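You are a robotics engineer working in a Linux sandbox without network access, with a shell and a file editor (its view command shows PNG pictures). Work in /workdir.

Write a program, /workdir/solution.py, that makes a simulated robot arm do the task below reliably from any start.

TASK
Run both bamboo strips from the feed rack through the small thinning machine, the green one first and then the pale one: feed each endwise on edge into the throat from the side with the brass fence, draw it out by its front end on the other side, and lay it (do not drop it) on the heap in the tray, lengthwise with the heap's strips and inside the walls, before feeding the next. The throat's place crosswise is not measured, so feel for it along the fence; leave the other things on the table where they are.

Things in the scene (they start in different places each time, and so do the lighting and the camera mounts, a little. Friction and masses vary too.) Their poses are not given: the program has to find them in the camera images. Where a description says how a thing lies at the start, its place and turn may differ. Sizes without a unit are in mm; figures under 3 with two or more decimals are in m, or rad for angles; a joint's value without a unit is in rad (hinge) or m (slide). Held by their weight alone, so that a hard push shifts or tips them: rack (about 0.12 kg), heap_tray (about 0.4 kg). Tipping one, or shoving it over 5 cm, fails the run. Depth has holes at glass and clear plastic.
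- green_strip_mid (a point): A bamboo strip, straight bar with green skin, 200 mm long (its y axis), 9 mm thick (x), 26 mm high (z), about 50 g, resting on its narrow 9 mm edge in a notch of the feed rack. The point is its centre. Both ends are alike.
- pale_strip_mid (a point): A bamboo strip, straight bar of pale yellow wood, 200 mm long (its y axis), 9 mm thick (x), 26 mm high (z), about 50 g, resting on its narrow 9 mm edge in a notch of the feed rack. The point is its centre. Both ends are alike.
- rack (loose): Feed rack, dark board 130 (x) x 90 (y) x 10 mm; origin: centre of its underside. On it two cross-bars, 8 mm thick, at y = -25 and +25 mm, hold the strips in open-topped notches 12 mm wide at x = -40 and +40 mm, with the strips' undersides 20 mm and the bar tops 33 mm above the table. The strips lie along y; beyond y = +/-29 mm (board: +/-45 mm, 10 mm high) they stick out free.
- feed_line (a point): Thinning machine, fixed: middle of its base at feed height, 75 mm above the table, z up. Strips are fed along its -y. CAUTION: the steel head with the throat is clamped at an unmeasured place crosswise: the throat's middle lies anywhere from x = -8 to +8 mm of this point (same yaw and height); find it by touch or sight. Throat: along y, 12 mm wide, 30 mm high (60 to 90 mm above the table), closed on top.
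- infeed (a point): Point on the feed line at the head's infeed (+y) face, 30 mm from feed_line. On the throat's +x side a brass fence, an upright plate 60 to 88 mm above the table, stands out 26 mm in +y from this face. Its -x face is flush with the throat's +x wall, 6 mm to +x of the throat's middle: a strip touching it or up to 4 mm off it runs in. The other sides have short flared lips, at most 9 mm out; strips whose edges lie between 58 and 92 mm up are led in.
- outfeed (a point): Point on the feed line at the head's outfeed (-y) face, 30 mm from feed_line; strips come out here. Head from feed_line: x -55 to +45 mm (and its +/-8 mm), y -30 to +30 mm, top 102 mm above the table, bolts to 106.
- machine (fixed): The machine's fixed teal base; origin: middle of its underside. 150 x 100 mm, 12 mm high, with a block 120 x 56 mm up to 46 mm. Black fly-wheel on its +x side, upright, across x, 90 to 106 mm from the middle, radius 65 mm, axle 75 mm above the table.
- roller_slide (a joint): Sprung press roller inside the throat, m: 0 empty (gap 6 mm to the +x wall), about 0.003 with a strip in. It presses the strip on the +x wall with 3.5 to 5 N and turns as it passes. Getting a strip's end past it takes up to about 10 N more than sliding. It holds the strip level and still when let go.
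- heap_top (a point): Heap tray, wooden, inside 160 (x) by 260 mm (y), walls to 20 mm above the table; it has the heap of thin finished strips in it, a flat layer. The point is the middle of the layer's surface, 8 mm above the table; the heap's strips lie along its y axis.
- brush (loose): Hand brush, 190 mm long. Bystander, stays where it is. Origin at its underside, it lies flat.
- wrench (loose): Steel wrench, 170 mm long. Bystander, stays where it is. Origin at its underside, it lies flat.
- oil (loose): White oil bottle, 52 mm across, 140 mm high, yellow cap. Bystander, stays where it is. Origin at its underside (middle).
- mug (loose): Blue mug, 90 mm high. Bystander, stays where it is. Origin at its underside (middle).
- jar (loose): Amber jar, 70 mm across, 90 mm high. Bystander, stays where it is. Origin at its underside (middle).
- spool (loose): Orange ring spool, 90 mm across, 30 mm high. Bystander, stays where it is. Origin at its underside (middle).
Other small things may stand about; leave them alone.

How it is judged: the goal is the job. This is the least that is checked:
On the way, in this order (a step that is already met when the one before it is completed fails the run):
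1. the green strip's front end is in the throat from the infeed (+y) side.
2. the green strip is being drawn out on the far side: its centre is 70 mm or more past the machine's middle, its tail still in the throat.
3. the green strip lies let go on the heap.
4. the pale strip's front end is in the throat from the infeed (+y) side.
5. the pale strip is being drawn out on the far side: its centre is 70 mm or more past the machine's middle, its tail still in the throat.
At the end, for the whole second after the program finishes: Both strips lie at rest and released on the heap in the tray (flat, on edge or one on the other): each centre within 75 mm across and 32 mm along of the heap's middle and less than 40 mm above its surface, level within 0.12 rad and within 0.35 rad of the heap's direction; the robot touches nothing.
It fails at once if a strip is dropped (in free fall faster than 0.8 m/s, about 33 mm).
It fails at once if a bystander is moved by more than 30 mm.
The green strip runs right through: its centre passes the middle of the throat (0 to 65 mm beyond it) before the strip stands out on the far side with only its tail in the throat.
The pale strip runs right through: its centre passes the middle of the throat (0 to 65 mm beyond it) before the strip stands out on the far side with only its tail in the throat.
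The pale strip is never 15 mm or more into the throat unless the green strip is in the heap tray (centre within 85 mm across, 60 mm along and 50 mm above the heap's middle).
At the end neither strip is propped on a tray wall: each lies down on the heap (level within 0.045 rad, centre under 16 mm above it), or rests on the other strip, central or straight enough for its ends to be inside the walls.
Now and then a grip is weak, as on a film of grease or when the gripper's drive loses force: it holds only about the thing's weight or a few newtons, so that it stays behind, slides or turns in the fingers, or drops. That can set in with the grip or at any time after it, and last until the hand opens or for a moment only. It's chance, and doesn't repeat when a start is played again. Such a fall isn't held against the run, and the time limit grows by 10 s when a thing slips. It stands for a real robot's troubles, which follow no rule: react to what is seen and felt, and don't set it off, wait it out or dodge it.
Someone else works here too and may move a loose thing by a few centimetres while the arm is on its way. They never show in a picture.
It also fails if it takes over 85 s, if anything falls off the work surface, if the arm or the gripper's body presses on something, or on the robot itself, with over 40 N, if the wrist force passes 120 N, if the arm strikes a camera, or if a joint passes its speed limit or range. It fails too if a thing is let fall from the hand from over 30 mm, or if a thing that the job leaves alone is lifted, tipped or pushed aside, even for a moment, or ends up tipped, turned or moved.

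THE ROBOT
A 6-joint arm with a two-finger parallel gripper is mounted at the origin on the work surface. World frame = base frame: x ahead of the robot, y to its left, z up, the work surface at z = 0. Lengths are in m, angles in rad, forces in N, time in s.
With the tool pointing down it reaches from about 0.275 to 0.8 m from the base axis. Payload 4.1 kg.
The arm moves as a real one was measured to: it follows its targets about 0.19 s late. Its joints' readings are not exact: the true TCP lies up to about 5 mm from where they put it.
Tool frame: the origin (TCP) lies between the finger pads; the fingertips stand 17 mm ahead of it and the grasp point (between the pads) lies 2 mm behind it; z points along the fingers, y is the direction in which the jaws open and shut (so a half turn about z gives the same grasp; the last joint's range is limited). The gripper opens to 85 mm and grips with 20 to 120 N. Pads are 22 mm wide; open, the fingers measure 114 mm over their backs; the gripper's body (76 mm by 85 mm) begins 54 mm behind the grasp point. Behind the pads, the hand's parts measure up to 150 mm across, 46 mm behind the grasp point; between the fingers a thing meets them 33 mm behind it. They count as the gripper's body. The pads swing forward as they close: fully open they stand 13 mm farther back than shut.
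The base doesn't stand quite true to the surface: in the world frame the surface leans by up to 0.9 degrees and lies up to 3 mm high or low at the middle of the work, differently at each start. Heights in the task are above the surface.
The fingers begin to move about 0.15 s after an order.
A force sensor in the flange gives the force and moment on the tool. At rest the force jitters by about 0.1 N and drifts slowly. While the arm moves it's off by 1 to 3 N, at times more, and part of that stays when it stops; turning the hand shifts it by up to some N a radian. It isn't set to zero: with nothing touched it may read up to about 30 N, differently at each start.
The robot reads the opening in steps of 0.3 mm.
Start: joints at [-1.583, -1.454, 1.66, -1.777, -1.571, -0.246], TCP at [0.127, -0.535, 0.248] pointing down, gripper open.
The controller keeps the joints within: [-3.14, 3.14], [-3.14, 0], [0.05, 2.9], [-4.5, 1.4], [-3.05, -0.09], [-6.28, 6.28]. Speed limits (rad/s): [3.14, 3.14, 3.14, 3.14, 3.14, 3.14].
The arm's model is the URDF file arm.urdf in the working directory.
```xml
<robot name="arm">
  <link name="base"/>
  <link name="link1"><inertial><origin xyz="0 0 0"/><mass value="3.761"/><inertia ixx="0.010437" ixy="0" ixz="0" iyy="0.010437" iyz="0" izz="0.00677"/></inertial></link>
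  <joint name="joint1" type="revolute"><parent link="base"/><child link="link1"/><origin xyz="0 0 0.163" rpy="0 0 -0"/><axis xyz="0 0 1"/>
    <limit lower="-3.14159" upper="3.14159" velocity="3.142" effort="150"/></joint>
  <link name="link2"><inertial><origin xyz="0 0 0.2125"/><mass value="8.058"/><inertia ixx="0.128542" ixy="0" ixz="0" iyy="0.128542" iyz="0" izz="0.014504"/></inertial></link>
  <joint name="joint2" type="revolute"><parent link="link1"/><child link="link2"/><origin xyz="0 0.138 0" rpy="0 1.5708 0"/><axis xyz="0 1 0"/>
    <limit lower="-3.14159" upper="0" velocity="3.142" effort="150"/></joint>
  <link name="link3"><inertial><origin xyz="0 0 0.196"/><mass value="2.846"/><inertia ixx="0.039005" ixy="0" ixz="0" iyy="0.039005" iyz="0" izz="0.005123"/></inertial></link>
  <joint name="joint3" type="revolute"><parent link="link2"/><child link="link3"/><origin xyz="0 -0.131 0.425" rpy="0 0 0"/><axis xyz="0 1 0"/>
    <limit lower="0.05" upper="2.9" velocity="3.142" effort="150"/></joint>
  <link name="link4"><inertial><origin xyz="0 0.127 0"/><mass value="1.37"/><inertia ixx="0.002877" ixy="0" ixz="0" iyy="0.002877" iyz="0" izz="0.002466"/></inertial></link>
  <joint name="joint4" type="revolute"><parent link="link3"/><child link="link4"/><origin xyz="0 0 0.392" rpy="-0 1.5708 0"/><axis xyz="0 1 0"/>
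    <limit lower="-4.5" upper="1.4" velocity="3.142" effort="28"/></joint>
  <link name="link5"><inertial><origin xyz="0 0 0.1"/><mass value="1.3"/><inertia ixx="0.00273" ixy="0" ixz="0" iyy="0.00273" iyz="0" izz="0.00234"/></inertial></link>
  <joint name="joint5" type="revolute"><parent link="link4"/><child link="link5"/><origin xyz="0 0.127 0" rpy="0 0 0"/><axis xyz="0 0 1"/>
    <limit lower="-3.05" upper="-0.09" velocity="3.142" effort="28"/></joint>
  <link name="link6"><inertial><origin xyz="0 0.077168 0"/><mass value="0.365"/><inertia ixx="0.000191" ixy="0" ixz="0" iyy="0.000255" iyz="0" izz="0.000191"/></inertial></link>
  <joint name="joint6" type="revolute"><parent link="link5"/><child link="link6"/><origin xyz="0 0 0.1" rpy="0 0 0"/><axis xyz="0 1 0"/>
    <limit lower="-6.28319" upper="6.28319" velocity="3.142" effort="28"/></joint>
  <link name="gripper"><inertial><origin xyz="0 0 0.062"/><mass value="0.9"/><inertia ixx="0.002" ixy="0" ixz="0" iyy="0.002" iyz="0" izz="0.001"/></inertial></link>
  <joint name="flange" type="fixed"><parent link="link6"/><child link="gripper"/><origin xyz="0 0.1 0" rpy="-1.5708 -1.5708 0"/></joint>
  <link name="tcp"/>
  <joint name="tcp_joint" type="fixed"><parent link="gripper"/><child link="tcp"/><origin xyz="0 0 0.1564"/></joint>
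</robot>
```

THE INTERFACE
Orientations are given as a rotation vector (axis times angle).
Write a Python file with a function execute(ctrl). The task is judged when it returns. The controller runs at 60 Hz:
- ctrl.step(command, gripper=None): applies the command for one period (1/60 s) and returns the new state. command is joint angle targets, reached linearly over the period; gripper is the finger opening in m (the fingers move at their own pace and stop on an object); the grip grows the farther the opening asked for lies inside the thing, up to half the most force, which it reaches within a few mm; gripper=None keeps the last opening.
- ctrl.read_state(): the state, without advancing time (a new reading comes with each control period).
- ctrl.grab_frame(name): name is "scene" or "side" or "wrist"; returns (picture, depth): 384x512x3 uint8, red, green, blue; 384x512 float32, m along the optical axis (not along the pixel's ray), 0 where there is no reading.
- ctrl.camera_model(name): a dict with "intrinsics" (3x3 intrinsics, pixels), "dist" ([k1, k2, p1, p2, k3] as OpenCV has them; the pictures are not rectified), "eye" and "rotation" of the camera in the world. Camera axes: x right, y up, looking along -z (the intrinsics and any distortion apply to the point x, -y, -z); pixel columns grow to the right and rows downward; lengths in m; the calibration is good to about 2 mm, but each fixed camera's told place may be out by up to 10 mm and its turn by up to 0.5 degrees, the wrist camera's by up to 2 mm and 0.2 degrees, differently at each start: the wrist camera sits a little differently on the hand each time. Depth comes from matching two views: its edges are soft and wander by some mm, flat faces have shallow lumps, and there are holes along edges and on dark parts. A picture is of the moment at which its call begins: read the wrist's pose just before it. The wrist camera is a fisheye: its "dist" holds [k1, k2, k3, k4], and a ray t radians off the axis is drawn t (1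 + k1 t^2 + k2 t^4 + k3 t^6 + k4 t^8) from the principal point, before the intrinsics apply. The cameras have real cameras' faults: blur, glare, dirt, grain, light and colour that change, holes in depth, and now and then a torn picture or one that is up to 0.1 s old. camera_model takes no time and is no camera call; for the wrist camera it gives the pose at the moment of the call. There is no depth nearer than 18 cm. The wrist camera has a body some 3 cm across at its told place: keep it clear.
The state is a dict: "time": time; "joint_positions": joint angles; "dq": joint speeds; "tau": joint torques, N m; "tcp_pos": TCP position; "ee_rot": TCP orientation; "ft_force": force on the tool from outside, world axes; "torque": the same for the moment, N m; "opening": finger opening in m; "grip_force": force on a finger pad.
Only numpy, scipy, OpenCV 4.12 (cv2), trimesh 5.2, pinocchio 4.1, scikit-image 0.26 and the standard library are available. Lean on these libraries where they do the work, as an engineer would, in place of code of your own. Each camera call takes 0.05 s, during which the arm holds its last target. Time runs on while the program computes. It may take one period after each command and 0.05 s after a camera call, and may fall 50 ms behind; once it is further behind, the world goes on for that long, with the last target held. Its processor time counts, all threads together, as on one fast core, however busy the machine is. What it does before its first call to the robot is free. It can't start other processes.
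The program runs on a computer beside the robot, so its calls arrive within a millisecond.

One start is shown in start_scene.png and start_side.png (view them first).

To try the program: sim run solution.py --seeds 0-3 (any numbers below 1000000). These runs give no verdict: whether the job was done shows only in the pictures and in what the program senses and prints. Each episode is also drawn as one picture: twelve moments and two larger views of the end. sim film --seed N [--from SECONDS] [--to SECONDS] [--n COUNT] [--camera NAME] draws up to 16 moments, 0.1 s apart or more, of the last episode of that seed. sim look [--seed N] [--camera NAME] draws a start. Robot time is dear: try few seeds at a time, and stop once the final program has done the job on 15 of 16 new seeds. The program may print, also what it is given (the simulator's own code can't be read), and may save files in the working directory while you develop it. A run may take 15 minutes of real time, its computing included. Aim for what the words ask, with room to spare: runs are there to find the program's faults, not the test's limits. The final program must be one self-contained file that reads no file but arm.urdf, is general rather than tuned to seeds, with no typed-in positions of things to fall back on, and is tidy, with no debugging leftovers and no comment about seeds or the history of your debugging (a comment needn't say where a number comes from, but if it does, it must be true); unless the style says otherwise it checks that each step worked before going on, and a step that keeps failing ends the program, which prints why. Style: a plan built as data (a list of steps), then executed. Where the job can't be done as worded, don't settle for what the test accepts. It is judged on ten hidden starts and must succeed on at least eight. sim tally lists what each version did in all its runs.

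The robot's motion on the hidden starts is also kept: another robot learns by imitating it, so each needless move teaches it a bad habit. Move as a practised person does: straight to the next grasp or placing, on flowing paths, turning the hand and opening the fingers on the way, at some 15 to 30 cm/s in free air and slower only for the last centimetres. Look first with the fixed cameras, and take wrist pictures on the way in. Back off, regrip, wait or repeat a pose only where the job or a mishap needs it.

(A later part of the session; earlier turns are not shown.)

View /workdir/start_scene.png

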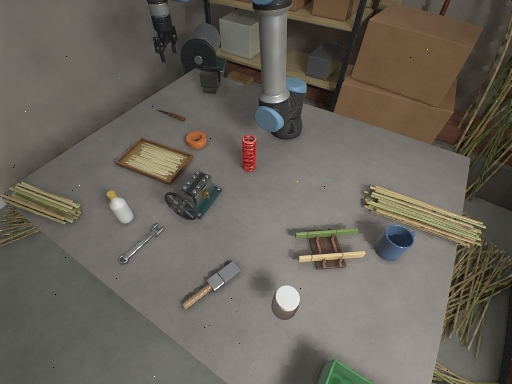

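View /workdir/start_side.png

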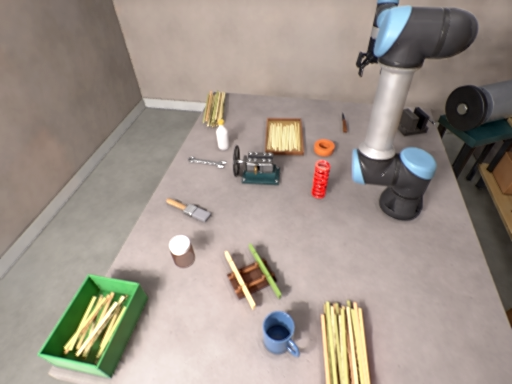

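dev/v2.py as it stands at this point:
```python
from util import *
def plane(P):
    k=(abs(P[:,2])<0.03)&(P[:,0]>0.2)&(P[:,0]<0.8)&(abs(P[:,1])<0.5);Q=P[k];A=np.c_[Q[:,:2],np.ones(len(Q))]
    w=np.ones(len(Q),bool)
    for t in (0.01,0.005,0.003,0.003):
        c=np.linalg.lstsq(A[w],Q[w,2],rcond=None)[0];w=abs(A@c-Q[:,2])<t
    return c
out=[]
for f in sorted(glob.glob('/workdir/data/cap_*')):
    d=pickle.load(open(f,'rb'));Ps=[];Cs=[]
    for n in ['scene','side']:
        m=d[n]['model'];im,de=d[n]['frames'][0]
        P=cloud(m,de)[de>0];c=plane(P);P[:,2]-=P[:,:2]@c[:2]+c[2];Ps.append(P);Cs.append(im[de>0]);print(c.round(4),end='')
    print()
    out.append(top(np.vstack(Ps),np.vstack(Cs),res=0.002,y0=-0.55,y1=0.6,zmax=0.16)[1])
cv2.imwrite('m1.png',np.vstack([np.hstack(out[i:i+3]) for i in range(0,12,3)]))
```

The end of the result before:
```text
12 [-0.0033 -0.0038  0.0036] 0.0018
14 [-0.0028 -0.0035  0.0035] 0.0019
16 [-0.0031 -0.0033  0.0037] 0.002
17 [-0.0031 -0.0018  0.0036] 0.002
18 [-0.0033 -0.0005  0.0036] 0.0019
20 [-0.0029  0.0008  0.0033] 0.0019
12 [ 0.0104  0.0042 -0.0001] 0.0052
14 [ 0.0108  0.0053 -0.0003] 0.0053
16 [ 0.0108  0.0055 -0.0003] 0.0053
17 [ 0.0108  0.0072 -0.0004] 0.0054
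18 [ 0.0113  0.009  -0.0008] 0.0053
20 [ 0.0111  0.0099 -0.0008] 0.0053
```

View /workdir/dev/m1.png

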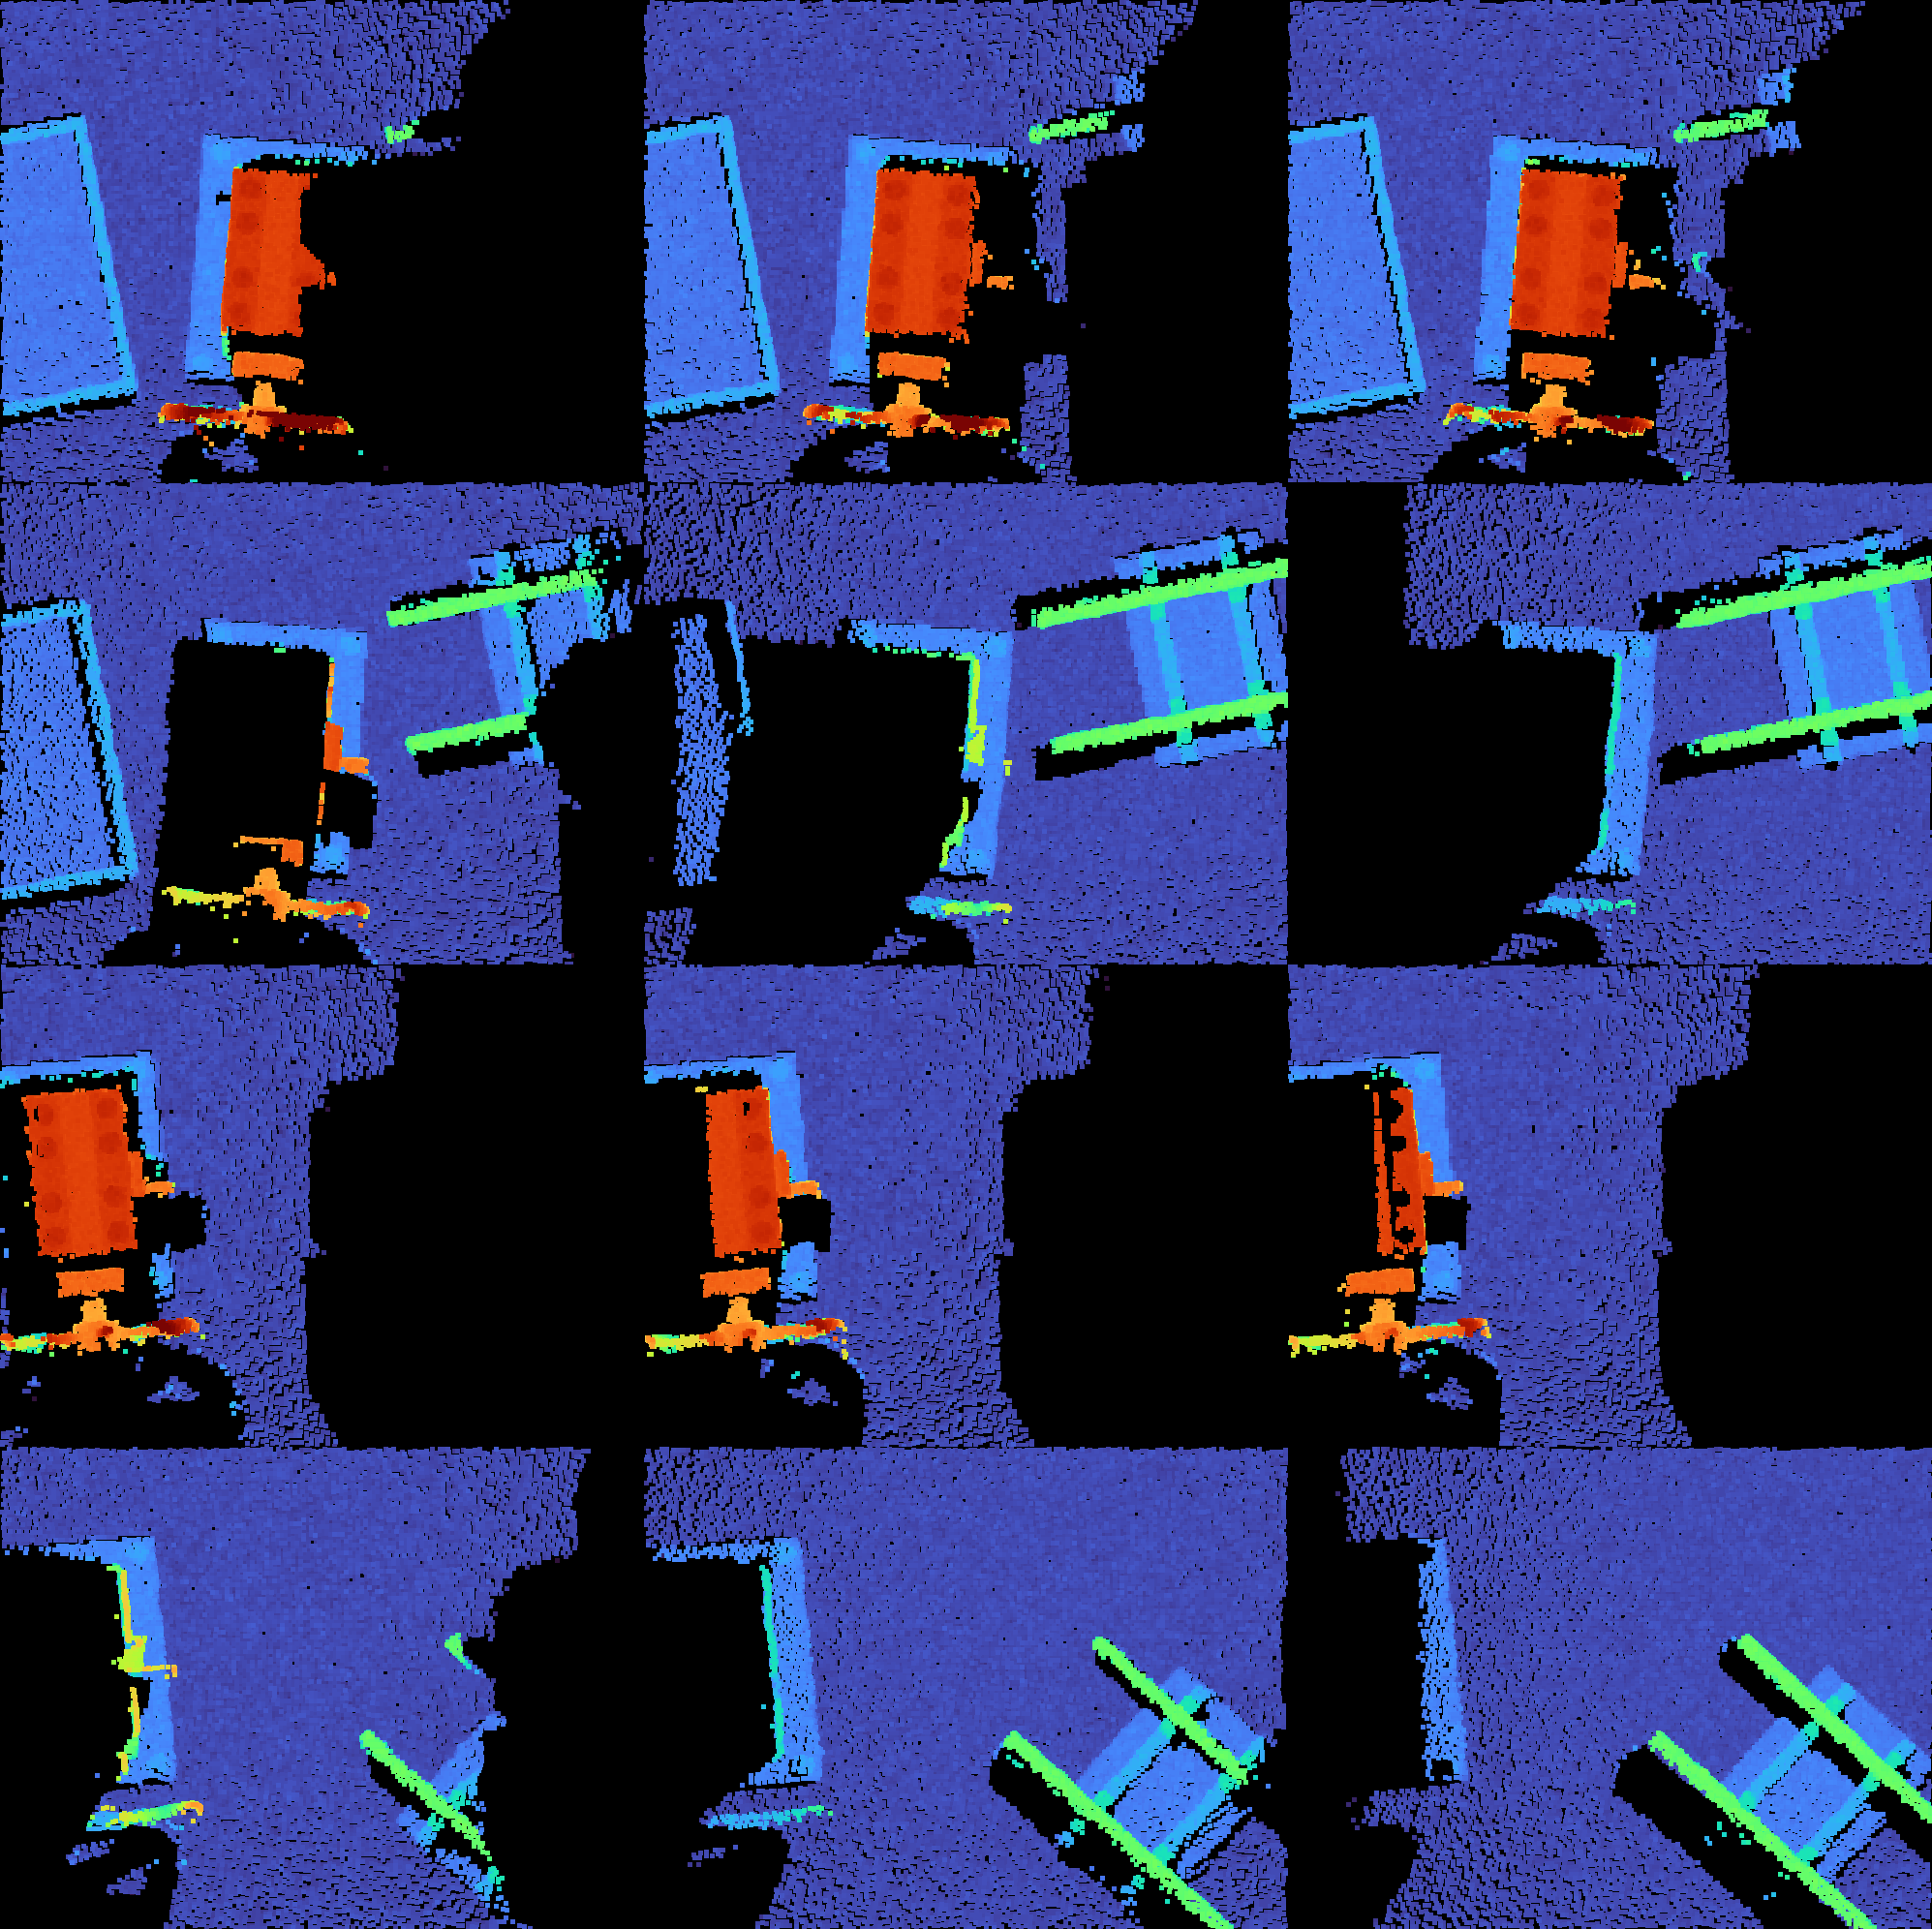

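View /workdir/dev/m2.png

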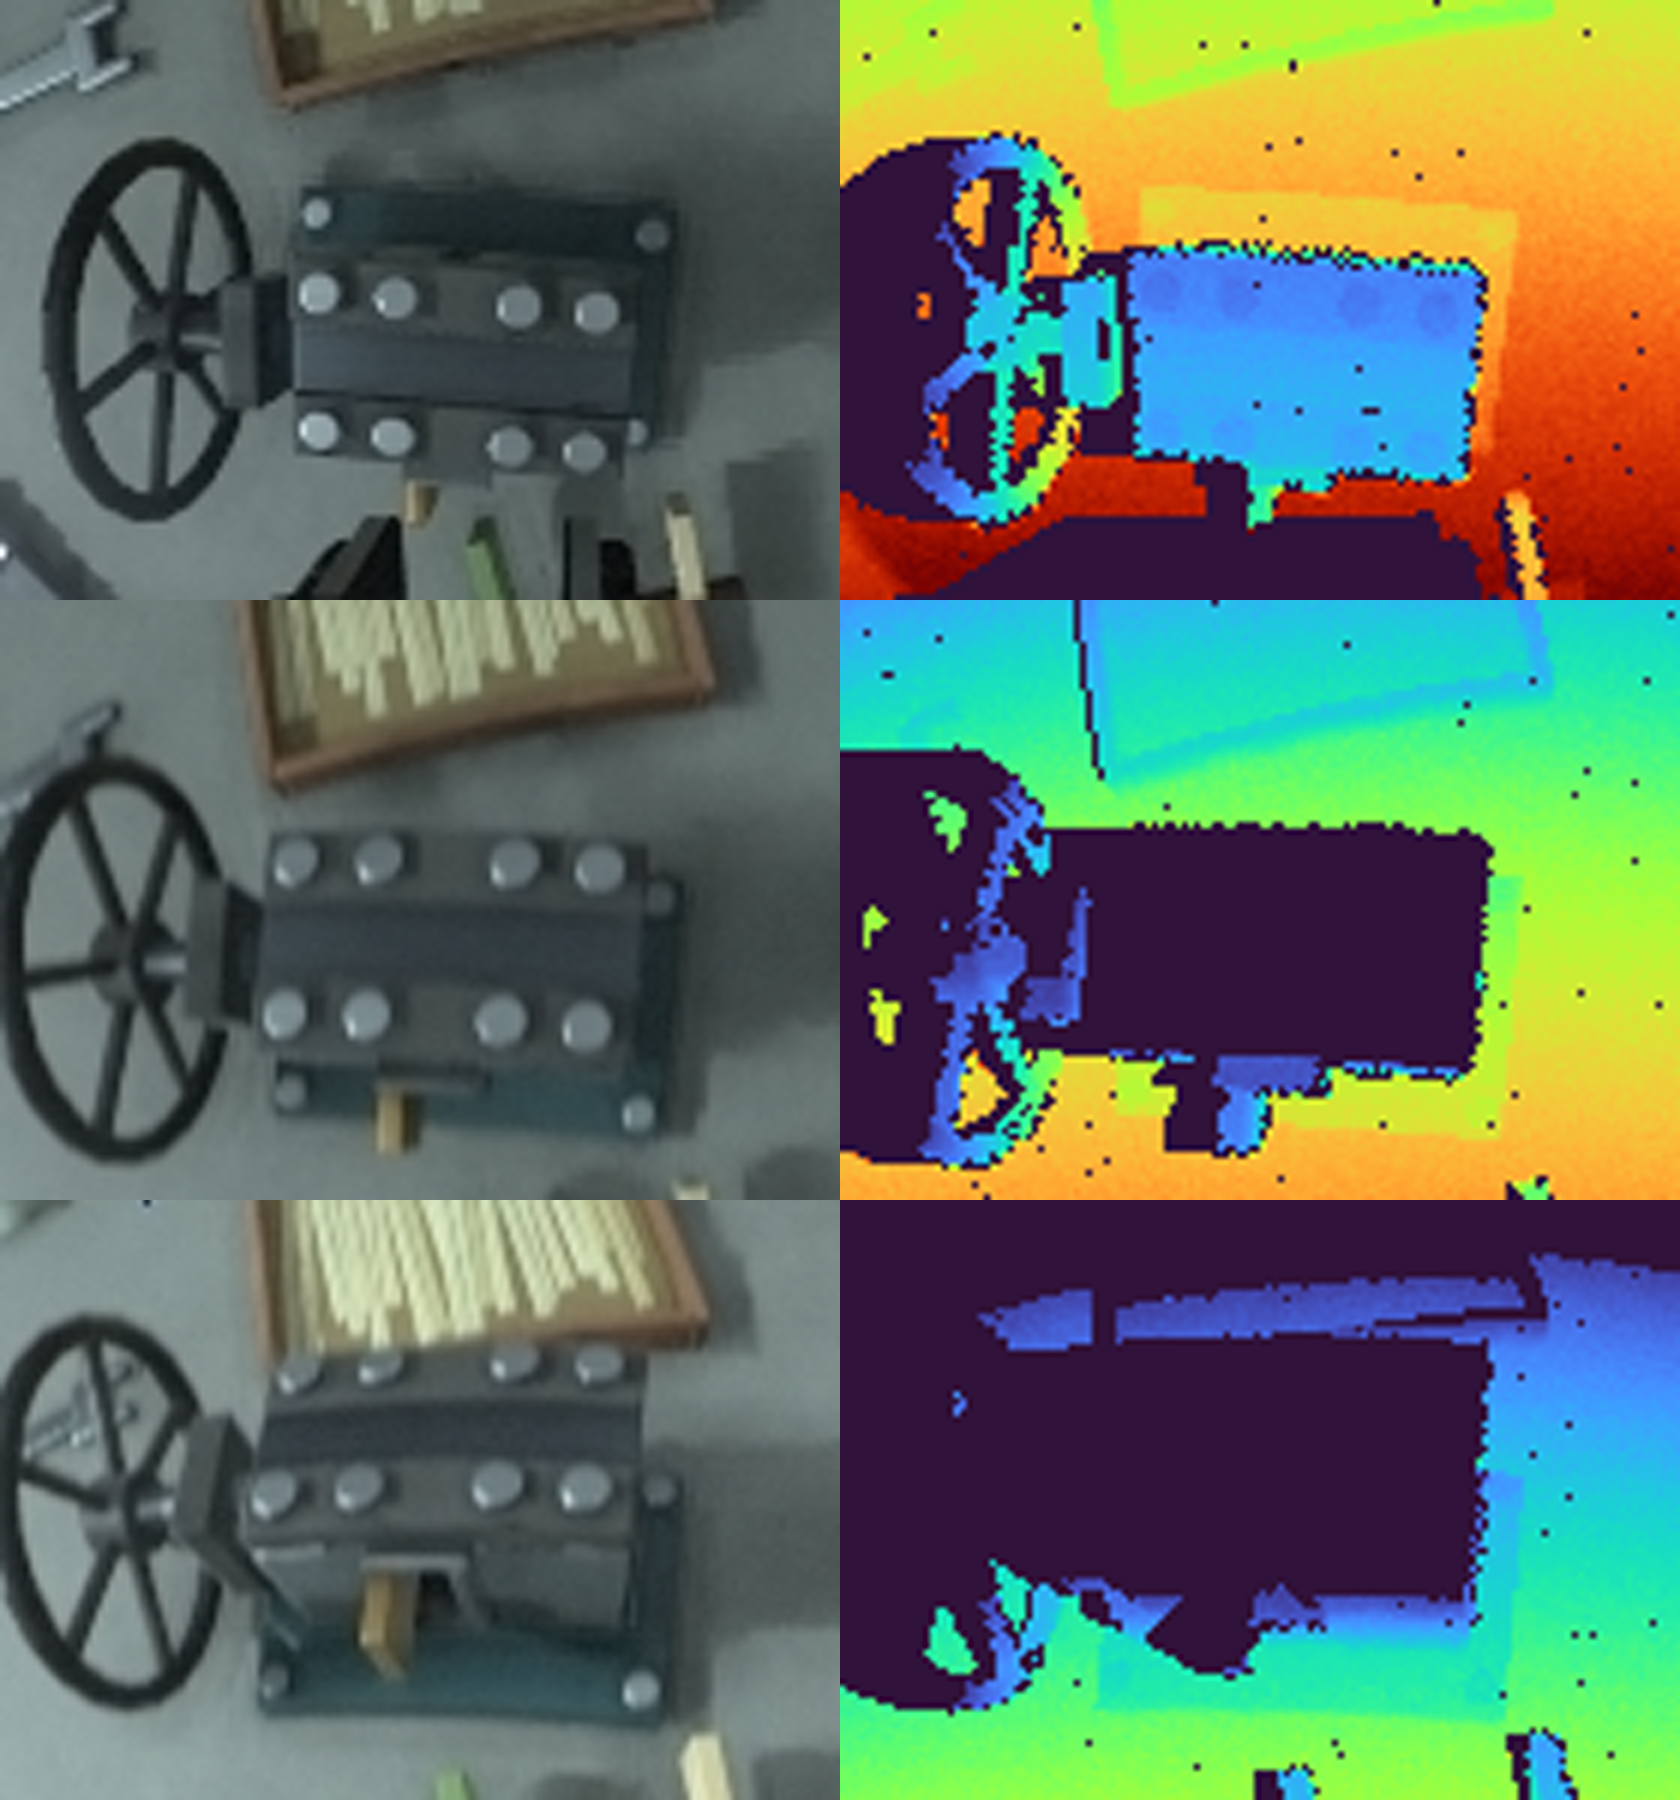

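```bash
cd /workdir/dev; cat > percep.py <<'E'
from dataclasses import dataclass, replace

import cv2
import numpy as np
import pinocchio as pin
from scipy.special import expit


def rot_z(a):
    c, s = np.cos(a), np.sin(a)
    return np.array([[c, -s, 0], [s, c, 0], [0, 0, 1]])


def wrap(a, period=2 * np.pi):
    return (a + period / 2) % period - period / 2


@dataclass
class Site:
    """A place on the table: x, y and yaw, and the table's plane there (z = a x + b y + c)."""
    x: float
    y: float
    yaw: float
    plane: np.ndarray

    @property
    def xy(self):
        return np.array([self.x, self.y])

    def local(self, xy):
        return (xy - self.xy) @ rot_z(self.yaw)[:2, :2]

    def shifted(self, dx, dy):
        x, y = self.xy + rot_z(self.yaw)[:2, :2] @ [dx, dy]
        return replace(self, x=x, y=y)


class Camera:
    def __init__(self, ctrl, name):
        self.ctrl, self.name = ctrl, name
        model = ctrl.camera_model(name)
        K, dist = model["intrinsics"], model["dist"]
        self.focal = K[0, 0]
        u, v = np.meshgrid((np.arange(512) - K[0, 2]) / K[0, 0], (np.arange(384) - K[1, 2]) / K[1, 1])
        if name == "wrist":
            t = np.linspace(0, 1.4, 300)
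            drawn = t * np.polyval([*dist[::-1], 1], t * t)
            r = np.hypot(u, v) + 1e-9
            scale = np.tan(np.interp(r, drawn, t)) / r
            x, y = u * scale, v * scale
        else:
            x, y = cv2.undistortPoints(np.dstack([u, v]).reshape(-1, 1, 2), np.eye(3), dist).reshape(-1, 2).T
        self.rays = np.stack([x.ravel(), -y.ravel(), -np.ones(x.size)], 1).astype(np.float32)
        self.offset = np.zeros(2)


def fit_table(points, tolerance):
    """The plane that most of the points near z = 0 lie on."""
    rng = np.random.default_rng(0)
    points = points[np.abs(points[:, 2]) < 0.035]
    if len(points) < 300:
        return None
    points = points[rng.integers(len(points), size=2500)].astype(float)
    A, z = np.c_[points[:, :2], np.ones(len(points))], points[:, 2]
    triples = rng.integers(len(z), size=(60, 3))
    planes = (np.linalg.pinv(A[triples]) @ z[triples, None])[..., 0]
    plane = planes[(np.abs(planes @ A.T - z) < tolerance).sum(1).argmax()]
    for _ in range(3):
        on = np.abs(A @ plane - z) < 1.5 * tolerance
        plane = np.linalg.lstsq(A[on], z[on], rcond=None)[0]
    return plane


class View:
    """One picture as coloured points: place on the table (xy) and height above it (h)."""

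    def __init__(self, camera, model, picture, depth):
        depth = depth.ravel()
        seen = np.flatnonzero((depth > 0) & (depth < 1.7))
        rotation = pin.exp3(np.asarray(model["rotation"])).astype(np.float32)
        eye = np.asarray(model["eye"], np.float32)
        points = (camera.rays[seen] * depth[seen, None]) @ rotation.T + eye
        if camera.name == "wrist":
            keep = np.hypot(points[:, 0] - eye[0], points[:, 1] - eye[1]) < 0.4
        else:
            reach = np.hypot(points[:, 0], points[:, 1])
            keep = (points[:, 0] > 0.15) & (reach > 0.2) & (reach < 0.9)
        points, self.colour = points[keep], picture.reshape(-1, 3)[seen[keep]]
        self.plane = fit_table(points, 0.001 if camera.name == "wrist" else 0.0025)
        a, b, c = self.plane
        points = np.vstack([points, eye])
        h = points[:, 2] - a * points[:, 0] - b * points[:, 1] - c
        xy = points[:, :2] + h[:, None] * [a, b] + camera.offset
        self.xy, self.h, self.eye, self.eye_h = xy[:-1], h[:-1], xy[-1], h[-1]
        self.blur = 0.001 if camera.name == "wrist" else 0.002

    def crossings(self, face, centre, radius):
        """Where the rays cross the face's height, and whether they end there (True) or pass on."""
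        near = np.flatnonzero((np.abs(self.xy[:, 0] - centre[0]) < radius) & (np.abs(self.xy[:, 1] - centre[1]) < radius)
                              & (self.h < face.height + face.tolerance))
        h = self.h[near]
        xy = self.eye + (self.xy[near] - self.eye) * ((self.eye_h - face.height) / (self.eye_h - h))[:, None]
        return xy, h > face.height - face.tolerance


@dataclass(frozen=True)
class Face:
    """A level top face made of rectangles (centre x, centre y, half width, half length)."""
    height: float
    tolerance: float
    rectangles: tuple

    @property
    def radius(self):
        return max(np.hypot(abs(x) + w, abs(y) + l) for x, y, w, l in self.rectangles)

    def distance(self, p):
        return np.min([np.maximum(np.abs(p[..., 0] - x) - w, np.abs(p[..., 1] - y) - l)
                       for x, y, w, l in self.rectangles], axis=0)


HEAD = Face(0.102, 0.008, ((0, 0, 0.050, 0.030),))
STRIP = Face(0.046, 0.006, ((0, 0, 0.0045, 0.1),))
PAIR = Face(0.044, 0.009, ((-0.04, 0, 0.0055, 0.1), (0.04, 0, 0.0055, 0.1)))
TRAY = Face(0.014, 0.010, ((0, 0, 0.087, 0.137),))
RIM = Face(0.020, 0.006, ((-0.083, 0, 0.003, 0.136), (0.083, 0, 0.003, 0.136), (0, -0.133, 0.086, 0.003), (0, 0.133, 0.086, 0.003)))


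def search(views, face, centre, reach, yaws, cell=0.004):
    """Template match of a face within reach of centre: (site, score of at most 1)."""
    half = int((face.radius + 0.015) / cell)
    size = half + int(reach / cell)
    n = 2 * size + 1
    ends, rays = np.zeros(n * n), np.zeros(n * n)
    for view in views:
        xy, on = view.crossings(face, centre, size * cell + 0.05)
        ij = np.rint((xy - centre) / cell).astype(int) + size
        inside = ((ij >= 0) & (ij < n)).all(1)
        index = ij[inside] @ [n, 1]
        ends += np.bincount(index, on[inside], n * n)
        rays += np.bincount(index, minlength=n * n)
    evidence = ((2 * ends - rays) / np.maximum(rays, 1)).reshape(n, n).astype(np.float32)
    grid = (np.stack(np.indices((2 * half + 1,) * 2), -1) - half) * cell
    best = None, -1
    for yaw in yaws:
        d = face.distance(grid @ rot_z(yaw)[:2, :2])
        on, around = d < 0.001, (d > 0.004) & (d < 0.015)
        template = (on / on.sum() - around / around.sum()).astype(np.float32) / 2
        _, score, _, (j, i) = cv2.minMaxLoc(cv2.matchTemplate(evidence, template, cv2.TM_CCORR))
        if score > best[1]:
            best = Site(*(centre + (np.array([i, j]) + half - size) * cell), yaw, views[0].plane), score
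    return best


def refine(view, face, site):
    """Fits the face's outline between the rays that end on it and those that pass."""
    xy, on = view.crossings(face, site.xy, face.radius + 0.08)
    edge = np.abs(face.distance(site.local(xy))) < 0.012
    xy, on = xy[edge], on[edge]
    site, swell = replace(site, plane=view.plane), 0.0
    for soft in view.blur * np.array([3, 2, 2, 1, 1, 1]):
        p = site.local(xy)
        d = face.distance(p)
        gx, gy = [(face.distance(p + e) - d) / 1e-5 for e in np.eye(2) * 1e-5]
        cover = expit((swell - d) / soft)
        J = np.c_[gx, gy, (gy * p[:, 0] - gx * p[:, 1]) / 0.1, np.ones(len(d))] * (cover * (1 - cover))[:, None]
        step = soft * np.linalg.solve(J.T @ J + np.diag([0.02, 0.02, 0.02, 1]), J.T @ (on - cover))
        site = replace(site.shifted(*step[:2]), yaw=site.yaw + step[2] / 0.1)
        swell = np.clip(swell + step[3], -0.002, 0.002)
    return site, swell, np.sqrt(np.diag(np.linalg.inv(J.T @ J + 1e-4 * np.eye(4))))[:3] * view.blur * 0.3
E
cat > t1.py <<'E'
from percep import *
import pickle,glob,time
cv2.setNumThreads(1)
class C:
    def __init__(s,m):s.m=m
    def camera_model(s,n):return s.m
f3=lambda s:'(%.1f %.1f %.1f)'%(s.x*1e3,s.y*1e3,np.degrees(s.yaw))
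cams={}
def view(n,m,fr):
    if n not in cams:cams[n]=Camera(C(m),n)
    return View(cams[n],m,*fr)
def glob_(V):
    return [search(V,F,np.array([.5,0]),.45,np.radians(np.arange(-90,90,5)),.005) for F in (HEAD,PAIR,TRAY)]
if __name__=='__main__':
  for f in sorted(glob.glob('/workdir/data/cap_*')):
    d=pickle.load(open(f,'rb'));t=time.time()
    V=[view(n,d[n]['model'],d[n]['frames'][0]) for n in ('scene','side')];t1=time.time()
    r=glob_(V);print(f[-10:-4],'%.2f %.2f'%(t1-t,time.time()-t1),[(f3(s),round(c,2)) for s,c in r])
    for v in V: print('      ',[f3(refine(v,F,s)[0]) for F,(s,c) in zip((HEAD,PAIR,TRAY,RIM),r+[r[2]])])
  for f in sorted(glob.glob('/workdir/data/sv_*')):
    d=pickle.load(open(f,'rb'));V=[view(n,m,fr) for n,st,m,fr in d['frames'][:2]];r=glob_(V);print(f)
    r=[r[0][0],r[1][0].shifted(.04,0),r[2][0],r[2][0]]
    for n,st,m,fr in d['frames'][6:]:
        t=time.time();v=view(n,m,fr);o='%s %s %.0fms '%(st['tcp_pos'].round(2),v.plane[:2].round(4),(time.time()-t)*1e3)
        for nm,F,s in zip(('head','strip','tray','rim'),(HEAD,STRIP,TRAY,RIM),r):
            t=time.time();s2,c=search([v],F,s.xy,.03,s.yaw+np.radians([-4,0,4]))
            if c>.45:
                s3,sw,sd=refine(v,F,s2);o+=' | %s %.2f %s sw%.1f sd%s %.0fms'%(nm,c,f3(s3),sw*1e3,(sd*1e3).round(1),(time.time()-t)*1e3)
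        print(o)
E
OMP_NUM_THREADS=1 python t1.py
```

```text
907441 0.07 0.07 [('(580.0 45.0 5.0)', 0.88), ('(595.0 300.0 10.0)', 0.64), ('(510.0 -345.0 -10.0)', 0.57)]
       ['(580.2 44.4 6.4)', '(593.3 299.9 8.1)', '(507.0 -353.6 -11.1)', '(508.8 -354.0 -10.9)']
       ['(583.9 48.5 5.3)', '(597.6 302.3 8.6)', '(523.7 -352.5 -10.7)', '(520.5 -353.0 -9.3)']
909064 0.02 0.07 [('(445.0 10.0 5.0)', 0.79), ('(440.0 205.0 -35.0)', 0.74), ('(390.0 -235.0 0.0)', 0.58)]
       ['(440.4 8.9 3.2)', '(434.3 197.9 -36.0)', '(383.9 -232.1 -3.5)', '(385.6 -227.8 -3.7)']
       ['(450.8 24.8 0.4)', '(445.3 208.8 -35.4)', '(399.7 -223.8 -3.1)', '(393.6 -234.7 0.2)']
919740 0.02 0.06 [('(500.0 -45.0 5.0)', 0.88), ('(590.0 230.0 -45.0)', 0.67), ('(480.0 -325.0 0.0)', 0.62)]
       ['(502.0 -44.6 5.4)', '(589.6 226.0 -43.5)', '(480.0 -325.8 2.7)', '(482.8 -321.3 2.9)']
       ['(498.8 -39.4 1.4)', '(587.6 229.2 -43.1)', '(487.4 -326.4 1.7)', '(483.1 -321.7 0.6)']
926593 0.02 0.07 [('(610.0 35.0 -5.0)', 0.91), ('(505.0 205.0 -20.0)', 0.77), ('(600.0 -235.0 10.0)', 0.69)]
       ['(613.5 35.2 -2.7)', '(507.7 210.0 -20.5)', '(598.6 -235.0 9.1)', '(600.8 -231.6 9.2)']
       ['(609.0 35.8 -4.5)', '(505.1 212.1 -20.4)', '(600.4 -236.5 8.9)', '(597.7 -231.4 9.7)']
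927982 0.02 0.07 [('(630.0 10.0 -5.0)', 0.86), ('(475.0 380.0 10.0)', 0.63), ('(530.0 -270.0 5.0)', 0.64)]
       ['(632.1 6.2 0.2)', '(477.4 375.0 9.3)', '(530.6 -277.0 4.1)', '(532.4 -274.2 4.1)']
       ['(622.6 12.7 -5.7)', '(471.1 384.3 9.5)', '(526.8 -271.8 4.9)', '(528.2 -271.3 5.3)']
930449 0.02 0.06 [('(575.0 50.0 -5.0)', 0.82), ('(420.0 240.0 -5.0)', 0.57), ('(505.0 -260.0 5.0)', 0.65)]
       ['(578.2 46.2 -6.1)', '(423.7 236.3 -4.8)', '(508.7 -262.5 6.9)', '(511.3 -259.7 7.1)']
       ['(567.1 56.7 -7.4)', '(416.5 246.8 -6.1)', '(502.0 -252.0 5.8)', '(500.9 -252.7 7.8)']
930469 0.02 0.06 [('(575.0 -10.0 -5.0)', 0.85), ('(540.0 350.0 0.0)', 0.56), ('(530.0 -275.0 0.0)', 0.7)]
       ['(575.8 -13.0 -4.8)', '(541.3 349.6 -1.6)', '(533.2 -276.1 0.6)', '(535.7 -272.5 0.5)']
       ['(569.3 -6.7 -0.4)', '(534.5 354.8 -1.7)', '(531.0 -275.4 -0.4)', '(531.6 -272.1 -0.7)']
932216 0.02 0.07 [('(620.0 5.0 -5.0)', 0.81), ('(420.0 220.0 20.0)', 0.65), ('(530.0 -230.0 10.0)', 0.61)]
       ['(618.3 3.5 -1.3)', '(417.8 219.2 19.5)', '(525.6 -228.4 8.8)', '(528.1 -225.1 8.6)']
       ['(619.5 17.0 0.9)', '(421.9 226.6 19.4)', '(535.8 -221.6 8.3)', '(532.9 -219.4 8.9)']
933248 0.02 0.06 [('(515.0 40.0 -5.0)', 0.86), ('(460.0 205.0 10.0)', 0.57), ('(535.0 -210.0 10.0)', 0.65)]
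       ['(516.6 37.1 -3.2)', '(463.7 205.3 11.2)', '(537.7 -206.6 10.4)', '(540.3 -202.3 10.6)']
       ['(506.4 39.7 -3.1)', '(455.4 205.5 11.3)', '(532.0 -209.1 10.3)', '(534.2 -205.7 10.5)']
935521 0.02 0.06 [('(500.0 -60.0 5.0)', 0.8), ('(560.0 280.0 -30.0)', 0.46), ('(410.0 -370.0 0.0)', 0.5)]
       ['(496.3 -59.8 6.8)', '(552.4 275.2 -31.3)', '(403.2 -374.7 -3.7)', '(405.3 -371.7 -4.6)']
       ['(512.8 -56.5 1.1)', '(565.8 277.0 -30.2)', '(422.3 -370.2 -5.6)', '(416.9 -372.1 -0.3)']
942030 0.02 0.07 [('(485.0 90.0 5.0)', 0.88), ('(495.0 370.0 -20.0)', 0.75), ('(505.0 -185.0 0.0)', 0.67)]
       ['(483.4 90.0 5.4)', '(495.6 373.7 -21.7)', '(504.0 -187.7 0.3)', '(507.4 -184.4 0.3)']
       ['(486.3 92.8 5.2)', '(498.5 373.9 -21.2)', '(510.2 -186.4 -0.4)', '(508.9 -186.6 -0.3)']
959002 0.03 0.07 [('(445.0 0.0 -5.0)', 0.77), ('(500.0 230.0 -10.0)', 0.34), ('(475.0 -390.0 -10.0)', 0.53)]
       ['(452.5 1.2 -3.0)', '(501.0 237.9 -10.3)', '(478.0 -392.4 -10.2)', '(480.3 -388.8 -10.4)']
       ['(428.0 -3.0 -6.0)', '(495.7 231.0 -8.9)', '(466.3 -396.6 -10.5)', '(463.5 -399.3 -11.9)']
/workdir/data/sv_919740.pkl
[ 0.43 -0.31  0.21] [ 0.006  -0.0004] 26ms  | tray 0.71 (493.7 -325.6 3.4) sw1.8 sd[0.1 0.2 0.1] 6ms | rim 0.56 (491.9 -325.8 3.0) sw1.0 sd[0.1 0.1 0.1] 7ms
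[ 0.49 -0.26  0.2 ] [0.0079 0.0017] 6ms  | tray 0.87 (493.6 -327.2 2.7) sw1.1 sd[0.1 0.1 0.1] 7ms | rim 0.68 (493.0 -326.4 3.0) sw0.8 sd[0.1 0.1 0.1] 8ms
[ 0.5  -0.25  0.2 ] [ 0.0076 -0.0001] 6ms  | tray 0.90 (493.7 -326.9 2.9) sw1.4 sd[0.1 0.1 0.1] 9ms | rim 0.71 (493.4 -326.5 2.9) sw0.9 sd[0.1 0.1 0.1] 9ms
[ 0.5  -0.25  0.2 ] [0.0081 0.0023] 6ms  | tray 0.88 (493.7 -327.1 2.9) sw1.1 sd[0.1 0.1 0.1] 8ms | rim 0.70 (493.3 -326.6 3.0) sw0.7 sd[0.1 0.1 0.1] 9ms
[ 0.5  -0.25  0.2 ] [0.0077 0.0025] 5ms  | tray 0.89 (493.7 -327.0 2.8) sw1.0 sd[0.1 0.1 0.1] 7ms | rim 0.69 (493.3 -326.4 2.9) sw0.7 sd[0.1 0.1 0.1] 8ms
[ 0.5  -0.24  0.2 ] [0.0069 0.0009] 5ms  | tray 0.94 (493.5 -327.0 3.0) sw1.5 sd[0.1 0.1 0.1] 7ms | rim 0.75 (493.2 -326.5 3.1) sw0.9 sd[0.1 0.1 0.1] 8ms
[ 0.5  -0.16  0.19] [0.0084 0.0007] 6ms  | tray 0.96 (494.3 -328.1 3.1) sw1.5 sd[0.1 0.1 0.1] 7ms | rim 0.78 (494.1 -326.0 3.1) sw0.8 sd[0.1 0.1 0.1] 8ms
[ 0.5  -0.07  0.19] [0.0107 0.0021] 5ms  | head 0.66 (510.0 -51.8 5.6) sw0.2 sd[0.3 0.2 0.4] 4ms | tray 0.96 (495.6 -327.8 3.3) sw2.0 sd[0.1 0.1 0.1] 7ms | rim 0.75 (495.3 -325.0 3.1) sw1.0 sd[0.1 0.1 0.1] 9ms
[0.5  0.03 0.18] [0.0108 0.0046] 5ms  | head 0.91 (511.0 -49.0 5.6) sw0.4 sd[0.2 0.1 0.4] 5ms | tray 0.72 (495.7 -322.9 3.1) sw1.3 sd[0.2 0.2 0.2] 6ms | rim 0.57 (496.4 -324.1 3.2) sw1.4 sd[0.1 0.1 0.1] 7ms
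[0.5  0.06 0.18] [0.0105 0.0058] 5ms  | head 0.76 (510.9 -47.7 6.1) sw-0.4 sd[0.2 0.2 0.5] 4ms | tray 0.63 (496.2 -321.1 2.8) sw1.3 sd[0.2 0.2 0.2] 5ms | rim 0.49 (496.6 -323.5 2.8) sw1.6 sd[0.1 0.1 0.1] 5ms
[0.5  0.06 0.18] [0.0108 0.0048] 5ms  | head 0.75 (510.6 -47.4 6.4) sw-0.7 sd[0.2 0.2 0.5] 4ms | tray 0.63 (496.2 -320.7 3.0) sw1.2 sd[0.2 0.2 0.2] 6ms | rim 0.47 (496.7 -323.4 2.9) sw1.6 sd[0.1 0.1 0.1] 8ms
[0.5  0.06 0.18] [0.0107 0.0051] 6ms  | head 0.75 (510.7 -47.6 5.3) sw-0.5 sd[0.2 0.3 0.5] 5ms | tray 0.63 (496.4 -321.2 3.1) sw1.3 sd[0.2 0.2 0.2] 6ms | rim 0.49 (496.8 -323.4 3.0) sw1.7 sd[0.1 0.1 0.1] 6ms
[0.5  0.07 0.18] [0.0112 0.0061] 5ms  | head 0.59 (510.5 -46.3 6.5) sw-1.1 sd[0.3 0.3 0.5] 4ms | tray 0.60 (496.5 -320.7 3.2) sw1.2 sd[0.2 0.2 0.2] 5ms | rim 0.46 (497.0 -323.3 3.1) sw1.6 sd[0.1 0.1 0.2] 6ms
[0.5  0.15 0.17] [0.0107 0.0081] 5ms  | strip 0.45 (626.4 199.6 -41.5) sw0.5 sd[0.4 0.6 0.6] 5ms
[0.5  0.24 0.16] [0.0113 0.0088] 5ms  | strip 0.84 (627.5 201.8 -42.1) sw1.0 sd[0.1 0.5 0.2] 4ms
[0.5  0.3  0.15] [0.0111 0.0098] 6ms  | strip 0.83 (628.0 202.7 -42.1) sw1.6 sd[0.1 0.4 0.2] 6ms
[0.5  0.3  0.15] [0.0111 0.0103] 6ms  | strip 0.84 (627.8 202.8 -42.2) sw1.7 sd[0.1 0.4 0.2] 5ms
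[0.5  0.3  0.15] [0.0113 0.0097] 5ms  | strip 0.83 (628.0 202.7 -42.2) sw1.7 sd[0.1 0.4 0.2] 5ms
[0.5  0.3  0.15] [0.0114 0.0105] 5ms  | strip 0.84 (627.6 202.3 -42.2) sw1.6 sd[0.1 0.5 0.2] 6ms
[0.5  0.3  0.15] [0.0119 0.0095] 6ms  | strip 0.84 (628.6 203.1 -42.3) sw1.6 sd[0.2 0.4 0.2] 6ms
[0.51 0.3  0.15] [0.0115 0.0093] 7ms  | strip 0.85 (628.2 202.7 -42.2) sw1.5 sd[0.1 0.4 0.2] 5ms
[0.51 0.3  0.15] [0.0114 0.0095] 5ms  | strip 0.84 (628.2 202.8 -42.1) sw1.5 sd[0.1 0.4 0.2] 6ms
[0.51 0.3  0.15] [0.0118 0.009 ] 5ms  | strip 0.84 (628.1 202.2 -42.1) sw1.6 sd[0.2 0.4 0.2] 5ms
[0.51 0.3  0.15] [0.0119 0.0094] 5ms  | strip 0.83 (627.7 202.3 -42.3) sw1.4 sd[0.1 0.4 0.2] 5ms
[0.51 0.3  0.15] [0.0108 0.0098] 5ms  | strip 0.84 (627.9 202.4 -42.0) sw1.5 sd[0.1 0.4 0.2] 6ms
[0.51 0.27 0.15] [0.0113 0.0101] 7ms  | strip 0.86 (628.2 202.8 -42.0) sw1.3 sd[0.1 0.4 0.2] 5ms
[0.51 0.24 0.15] [0.0112 0.0098] 5ms  | strip 0.84 (628.2 202.3 -42.1) sw1.0 sd[0.1 0.5 0.2] 6ms
[0.51 0.21 0.15] [0.0101 0.0095] 5ms  | strip 0.83 (627.1 201.2 -42.1) sw0.6 sd[0.1 0.4 0.2] 5ms
[0.51 0.2  0.15] [0.0108 0.0092] 5ms  | strip 0.78 (627.9 201.9 -42.0) sw0.5 sd[0.1 0.4 0.2] 5ms
[0.51 0.2  0.15] [0.0108 0.0096] 5ms  | strip 0.78 (628.3 202.1 -42.0) sw0.4 sd[0.1 0.5 0.2] 5ms
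[0.51 0.2  0.15] [0.0105 0.0093] 5ms  | strip 0.78 (628.1 202.0 -42.2) sw0.4 sd[0.1 0.5 0.2] 5ms
/workdir/data/sv_933248.pkl
[ 0.43 -0.31  0.21] [-0.009  -0.0078] 6ms 
[ 0.49 -0.26  0.2 ] [-0.0056 -0.0071] 6ms  | tray 0.56 (541.6 -205.1 10.9) sw1.5 sd[0.2 0.2 0.2] 7ms
[ 0.5  -0.25  0.2 ] [-0.0057 -0.0082] 6ms  | tray 0.58 (541.4 -205.5 11.1) sw1.4 sd[0.1 0.2 0.2] 7ms
[ 0.5  -0.25  0.2 ] [-0.0067 -0.0089] 6ms  | tray 0.58 (541.8 -204.9 11.1) sw1.9 sd[0.1 0.2 0.2] 7ms
[ 0.5  -0.25  0.2 ] [-0.006  -0.0073] 6ms  | tray 0.58 (541.5 -205.4 11.0) sw1.5 sd[0.1 0.2 0.2] 6ms
[ 0.5  -0.24  0.2 ] [-0.0065 -0.0067] 5ms  | tray 0.61 (541.9 -205.4 10.8) sw1.4 sd[0.1 0.2 0.1] 6ms | rim 0.46 (540.0 -206.7 10.8) sw0.4 sd[0.1 0.1 0.1] 7ms
[ 0.5  -0.16  0.19] [-0.0067 -0.0071] 6ms  | tray 0.83 (542.9 -206.8 10.8) sw1.7 sd[0.1 0.1 0.1] 7ms | rim 0.58 (540.6 -205.9 10.9) sw0.8 sd[0.1 0.1 0.1] 8ms
[ 0.5  -0.07  0.19] [-0.0049 -0.006 ] 6ms  | tray 0.97 (543.3 -208.0 10.9) sw1.8 sd[0.1 0.1 0.1] 8ms | rim 0.74 (541.7 -206.0 11.0) sw0.8 sd[0.1 0.1 0.1] 11ms
[0.5  0.03 0.18] [-0.0036 -0.0055] 6ms  | head 0.72 (518.0 31.1 -4.7) sw1.5 sd[0.2 0.2 0.5] 5ms | tray 0.94 (544.2 -208.2 11.0) sw2.0 sd[0.1 0.1 0.1] 7ms | rim 0.80 (542.7 -205.3 11.0) sw0.9 sd[0.1 0.1 0.1] 10ms
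[0.5  0.06 0.18] [-0.0035 -0.0034] 6ms  | head 0.92 (517.7 32.3 -4.4) sw1.0 sd[0.2 0.1 0.4] 5ms | tray 0.93 (544.3 -206.6 10.9) sw2.0 sd[0.1 0.1 0.1] 6ms | rim 0.73 (543.0 -204.5 11.0) sw0.9 sd[0.1 0.1 0.1] 8ms
[0.5  0.06 0.18] [-0.0033 -0.0037] 5ms  | head 0.92 (517.7 31.9 -4.7) sw0.9 sd[0.2 0.1 0.4] 5ms | tray 0.93 (544.3 -207.1 11.0) sw2.0 sd[0.1 0.1 0.1] 7ms | rim 0.73 (543.0 -205.0 11.0) sw0.9 sd[0.1 0.1 0.1] 9ms
[0.5  0.06 0.18] [-0.0039 -0.0022] 7ms  | head 0.93 (517.9 32.1 -4.3) sw1.0 sd[0.2 0.1 0.4] 6ms | tray 0.91 (544.3 -207.2 10.9) sw2.0 sd[0.1 0.1 0.1] 8ms | rim 0.74 (542.9 -205.0 11.0) sw0.9 sd[0.1 0.1 0.1] 10ms
[0.5  0.07 0.18] [-0.0031 -0.0036] 6ms  | head 0.93 (518.3 32.3 -4.6) sw0.8 sd[0.2 0.1 0.4] 5ms | tray 0.92 (544.1 -206.1 11.0) sw1.8 sd[0.1 0.1 0.1] 8ms | rim 0.68 (543.2 -204.8 11.1) sw0.9 sd[0.1 0.1 0.1] 8ms
[0.5  0.15 0.17] [-0.0034 -0.0017] 5ms  | tray 0.63 (544.0 -202.9 11.0) sw1.8 sd[0.2 0.2 0.2] 5ms | rim 0.47 (543.8 -203.7 10.9) sw1.3 sd[0.1 0.1 0.1] 6ms
[0.5  0.24 0.16] [-0.003  -0.0007] 5ms  | strip 0.67 (503.7 212.6 11.7) sw0.7 sd[0.1 0.6 0.2] 5ms
[0.5  0.3  0.15] [-0.0025  0.0008] 5ms  | strip 0.79 (504.5 211.6 11.5) sw0.4 sd[0.1 0.4 0.2] 5ms
[0.5  0.3  0.15] [-0.0026  0.0014] 5ms  | strip 0.79 (504.5 212.1 11.6) sw0.5 sd[0.1 0.4 0.2] 7ms
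[0.5  0.3  0.15] [-0.0032  0.001 ] 6ms  | strip 0.81 (504.2 212.6 11.5) sw0.5 sd[0.1 0.4 0.2] 6ms
[0.5  0.3  0.15] [-0.0034  0.0007] 5ms  | strip 0.81 (504.7 211.0 11.6) sw0.5 sd[0.1 0.4 0.2] 6ms
[0.5  0.3  0.15] [-0.0026  0.0002] 5ms  | strip 0.79 (504.7 211.2 11.6) sw0.4 sd[0.1 0.4 0.2] 6ms
[0.51 0.3  0.15] [-0.0026  0.0016] 5ms  | strip 0.80 (504.9 211.0 11.5) sw0.5 sd[0.1 0.5 0.2] 5ms
[0.51 0.3  0.15] [-0.0033  0.001 ] 5ms  | strip 0.79 (504.8 211.3 11.8) sw0.4 sd[0.1 0.5 0.2] 5ms
[0.51 0.3  0.15] [-0.0032  0.0002] 5ms  | strip 0.79 (504.8 211.6 11.8) sw0.4 sd[0.1 0.5 0.2] 5ms
[0.51 0.3  0.15] [-0.0028  0.0005] 5ms  | strip 0.80 (504.7 212.0 11.9) sw0.4 sd[0.1 0.5 0.2] 6ms
[0.51 0.3  0.15] [-0.0025  0.0006] 5ms  | strip 0.76 (504.4 213.1 11.7) sw0.2 sd[0.1 0.4 0.2] 6ms
[0.51 0.27 0.15] [-0.0031  0.0008] 5ms  | strip 0.77 (504.3 212.4 11.9) sw0.3 sd[0.1 0.4 0.2] 6ms
[0.51 0.24 0.15] [-0.0036 -0.0011] 5ms  | strip 0.66 (503.8 213.8 11.7) sw0.4 sd[0.2 0.5 0.2] 6ms
[0.51 0.21 0.15] [-0.0031 -0.001 ] 6ms  | strip 0.56 (503.0 214.6 12.0) sw0.5 sd[0.2 0.6 0.4] 5ms
[0.51 0.2  0.15] [-0.0031 -0.0007] 5ms  | strip 0.52 (503.6 213.7 11.7) sw0.5 sd[0.3 0.6 0.4] 5ms
[0.51 0.2  0.15] [-0.0032 -0.0017] 5ms  | strip 0.48 (503.3 213.5 11.8) sw0.2 sd[0.3 0.6 0.4] 5ms
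[0.51 0.2  0.15] [-0.003  -0.0011] 5ms  | strip 0.49 (502.8 213.9 12.5) sw0.1 sd[0.2 0.6 0.4] 5ms
```

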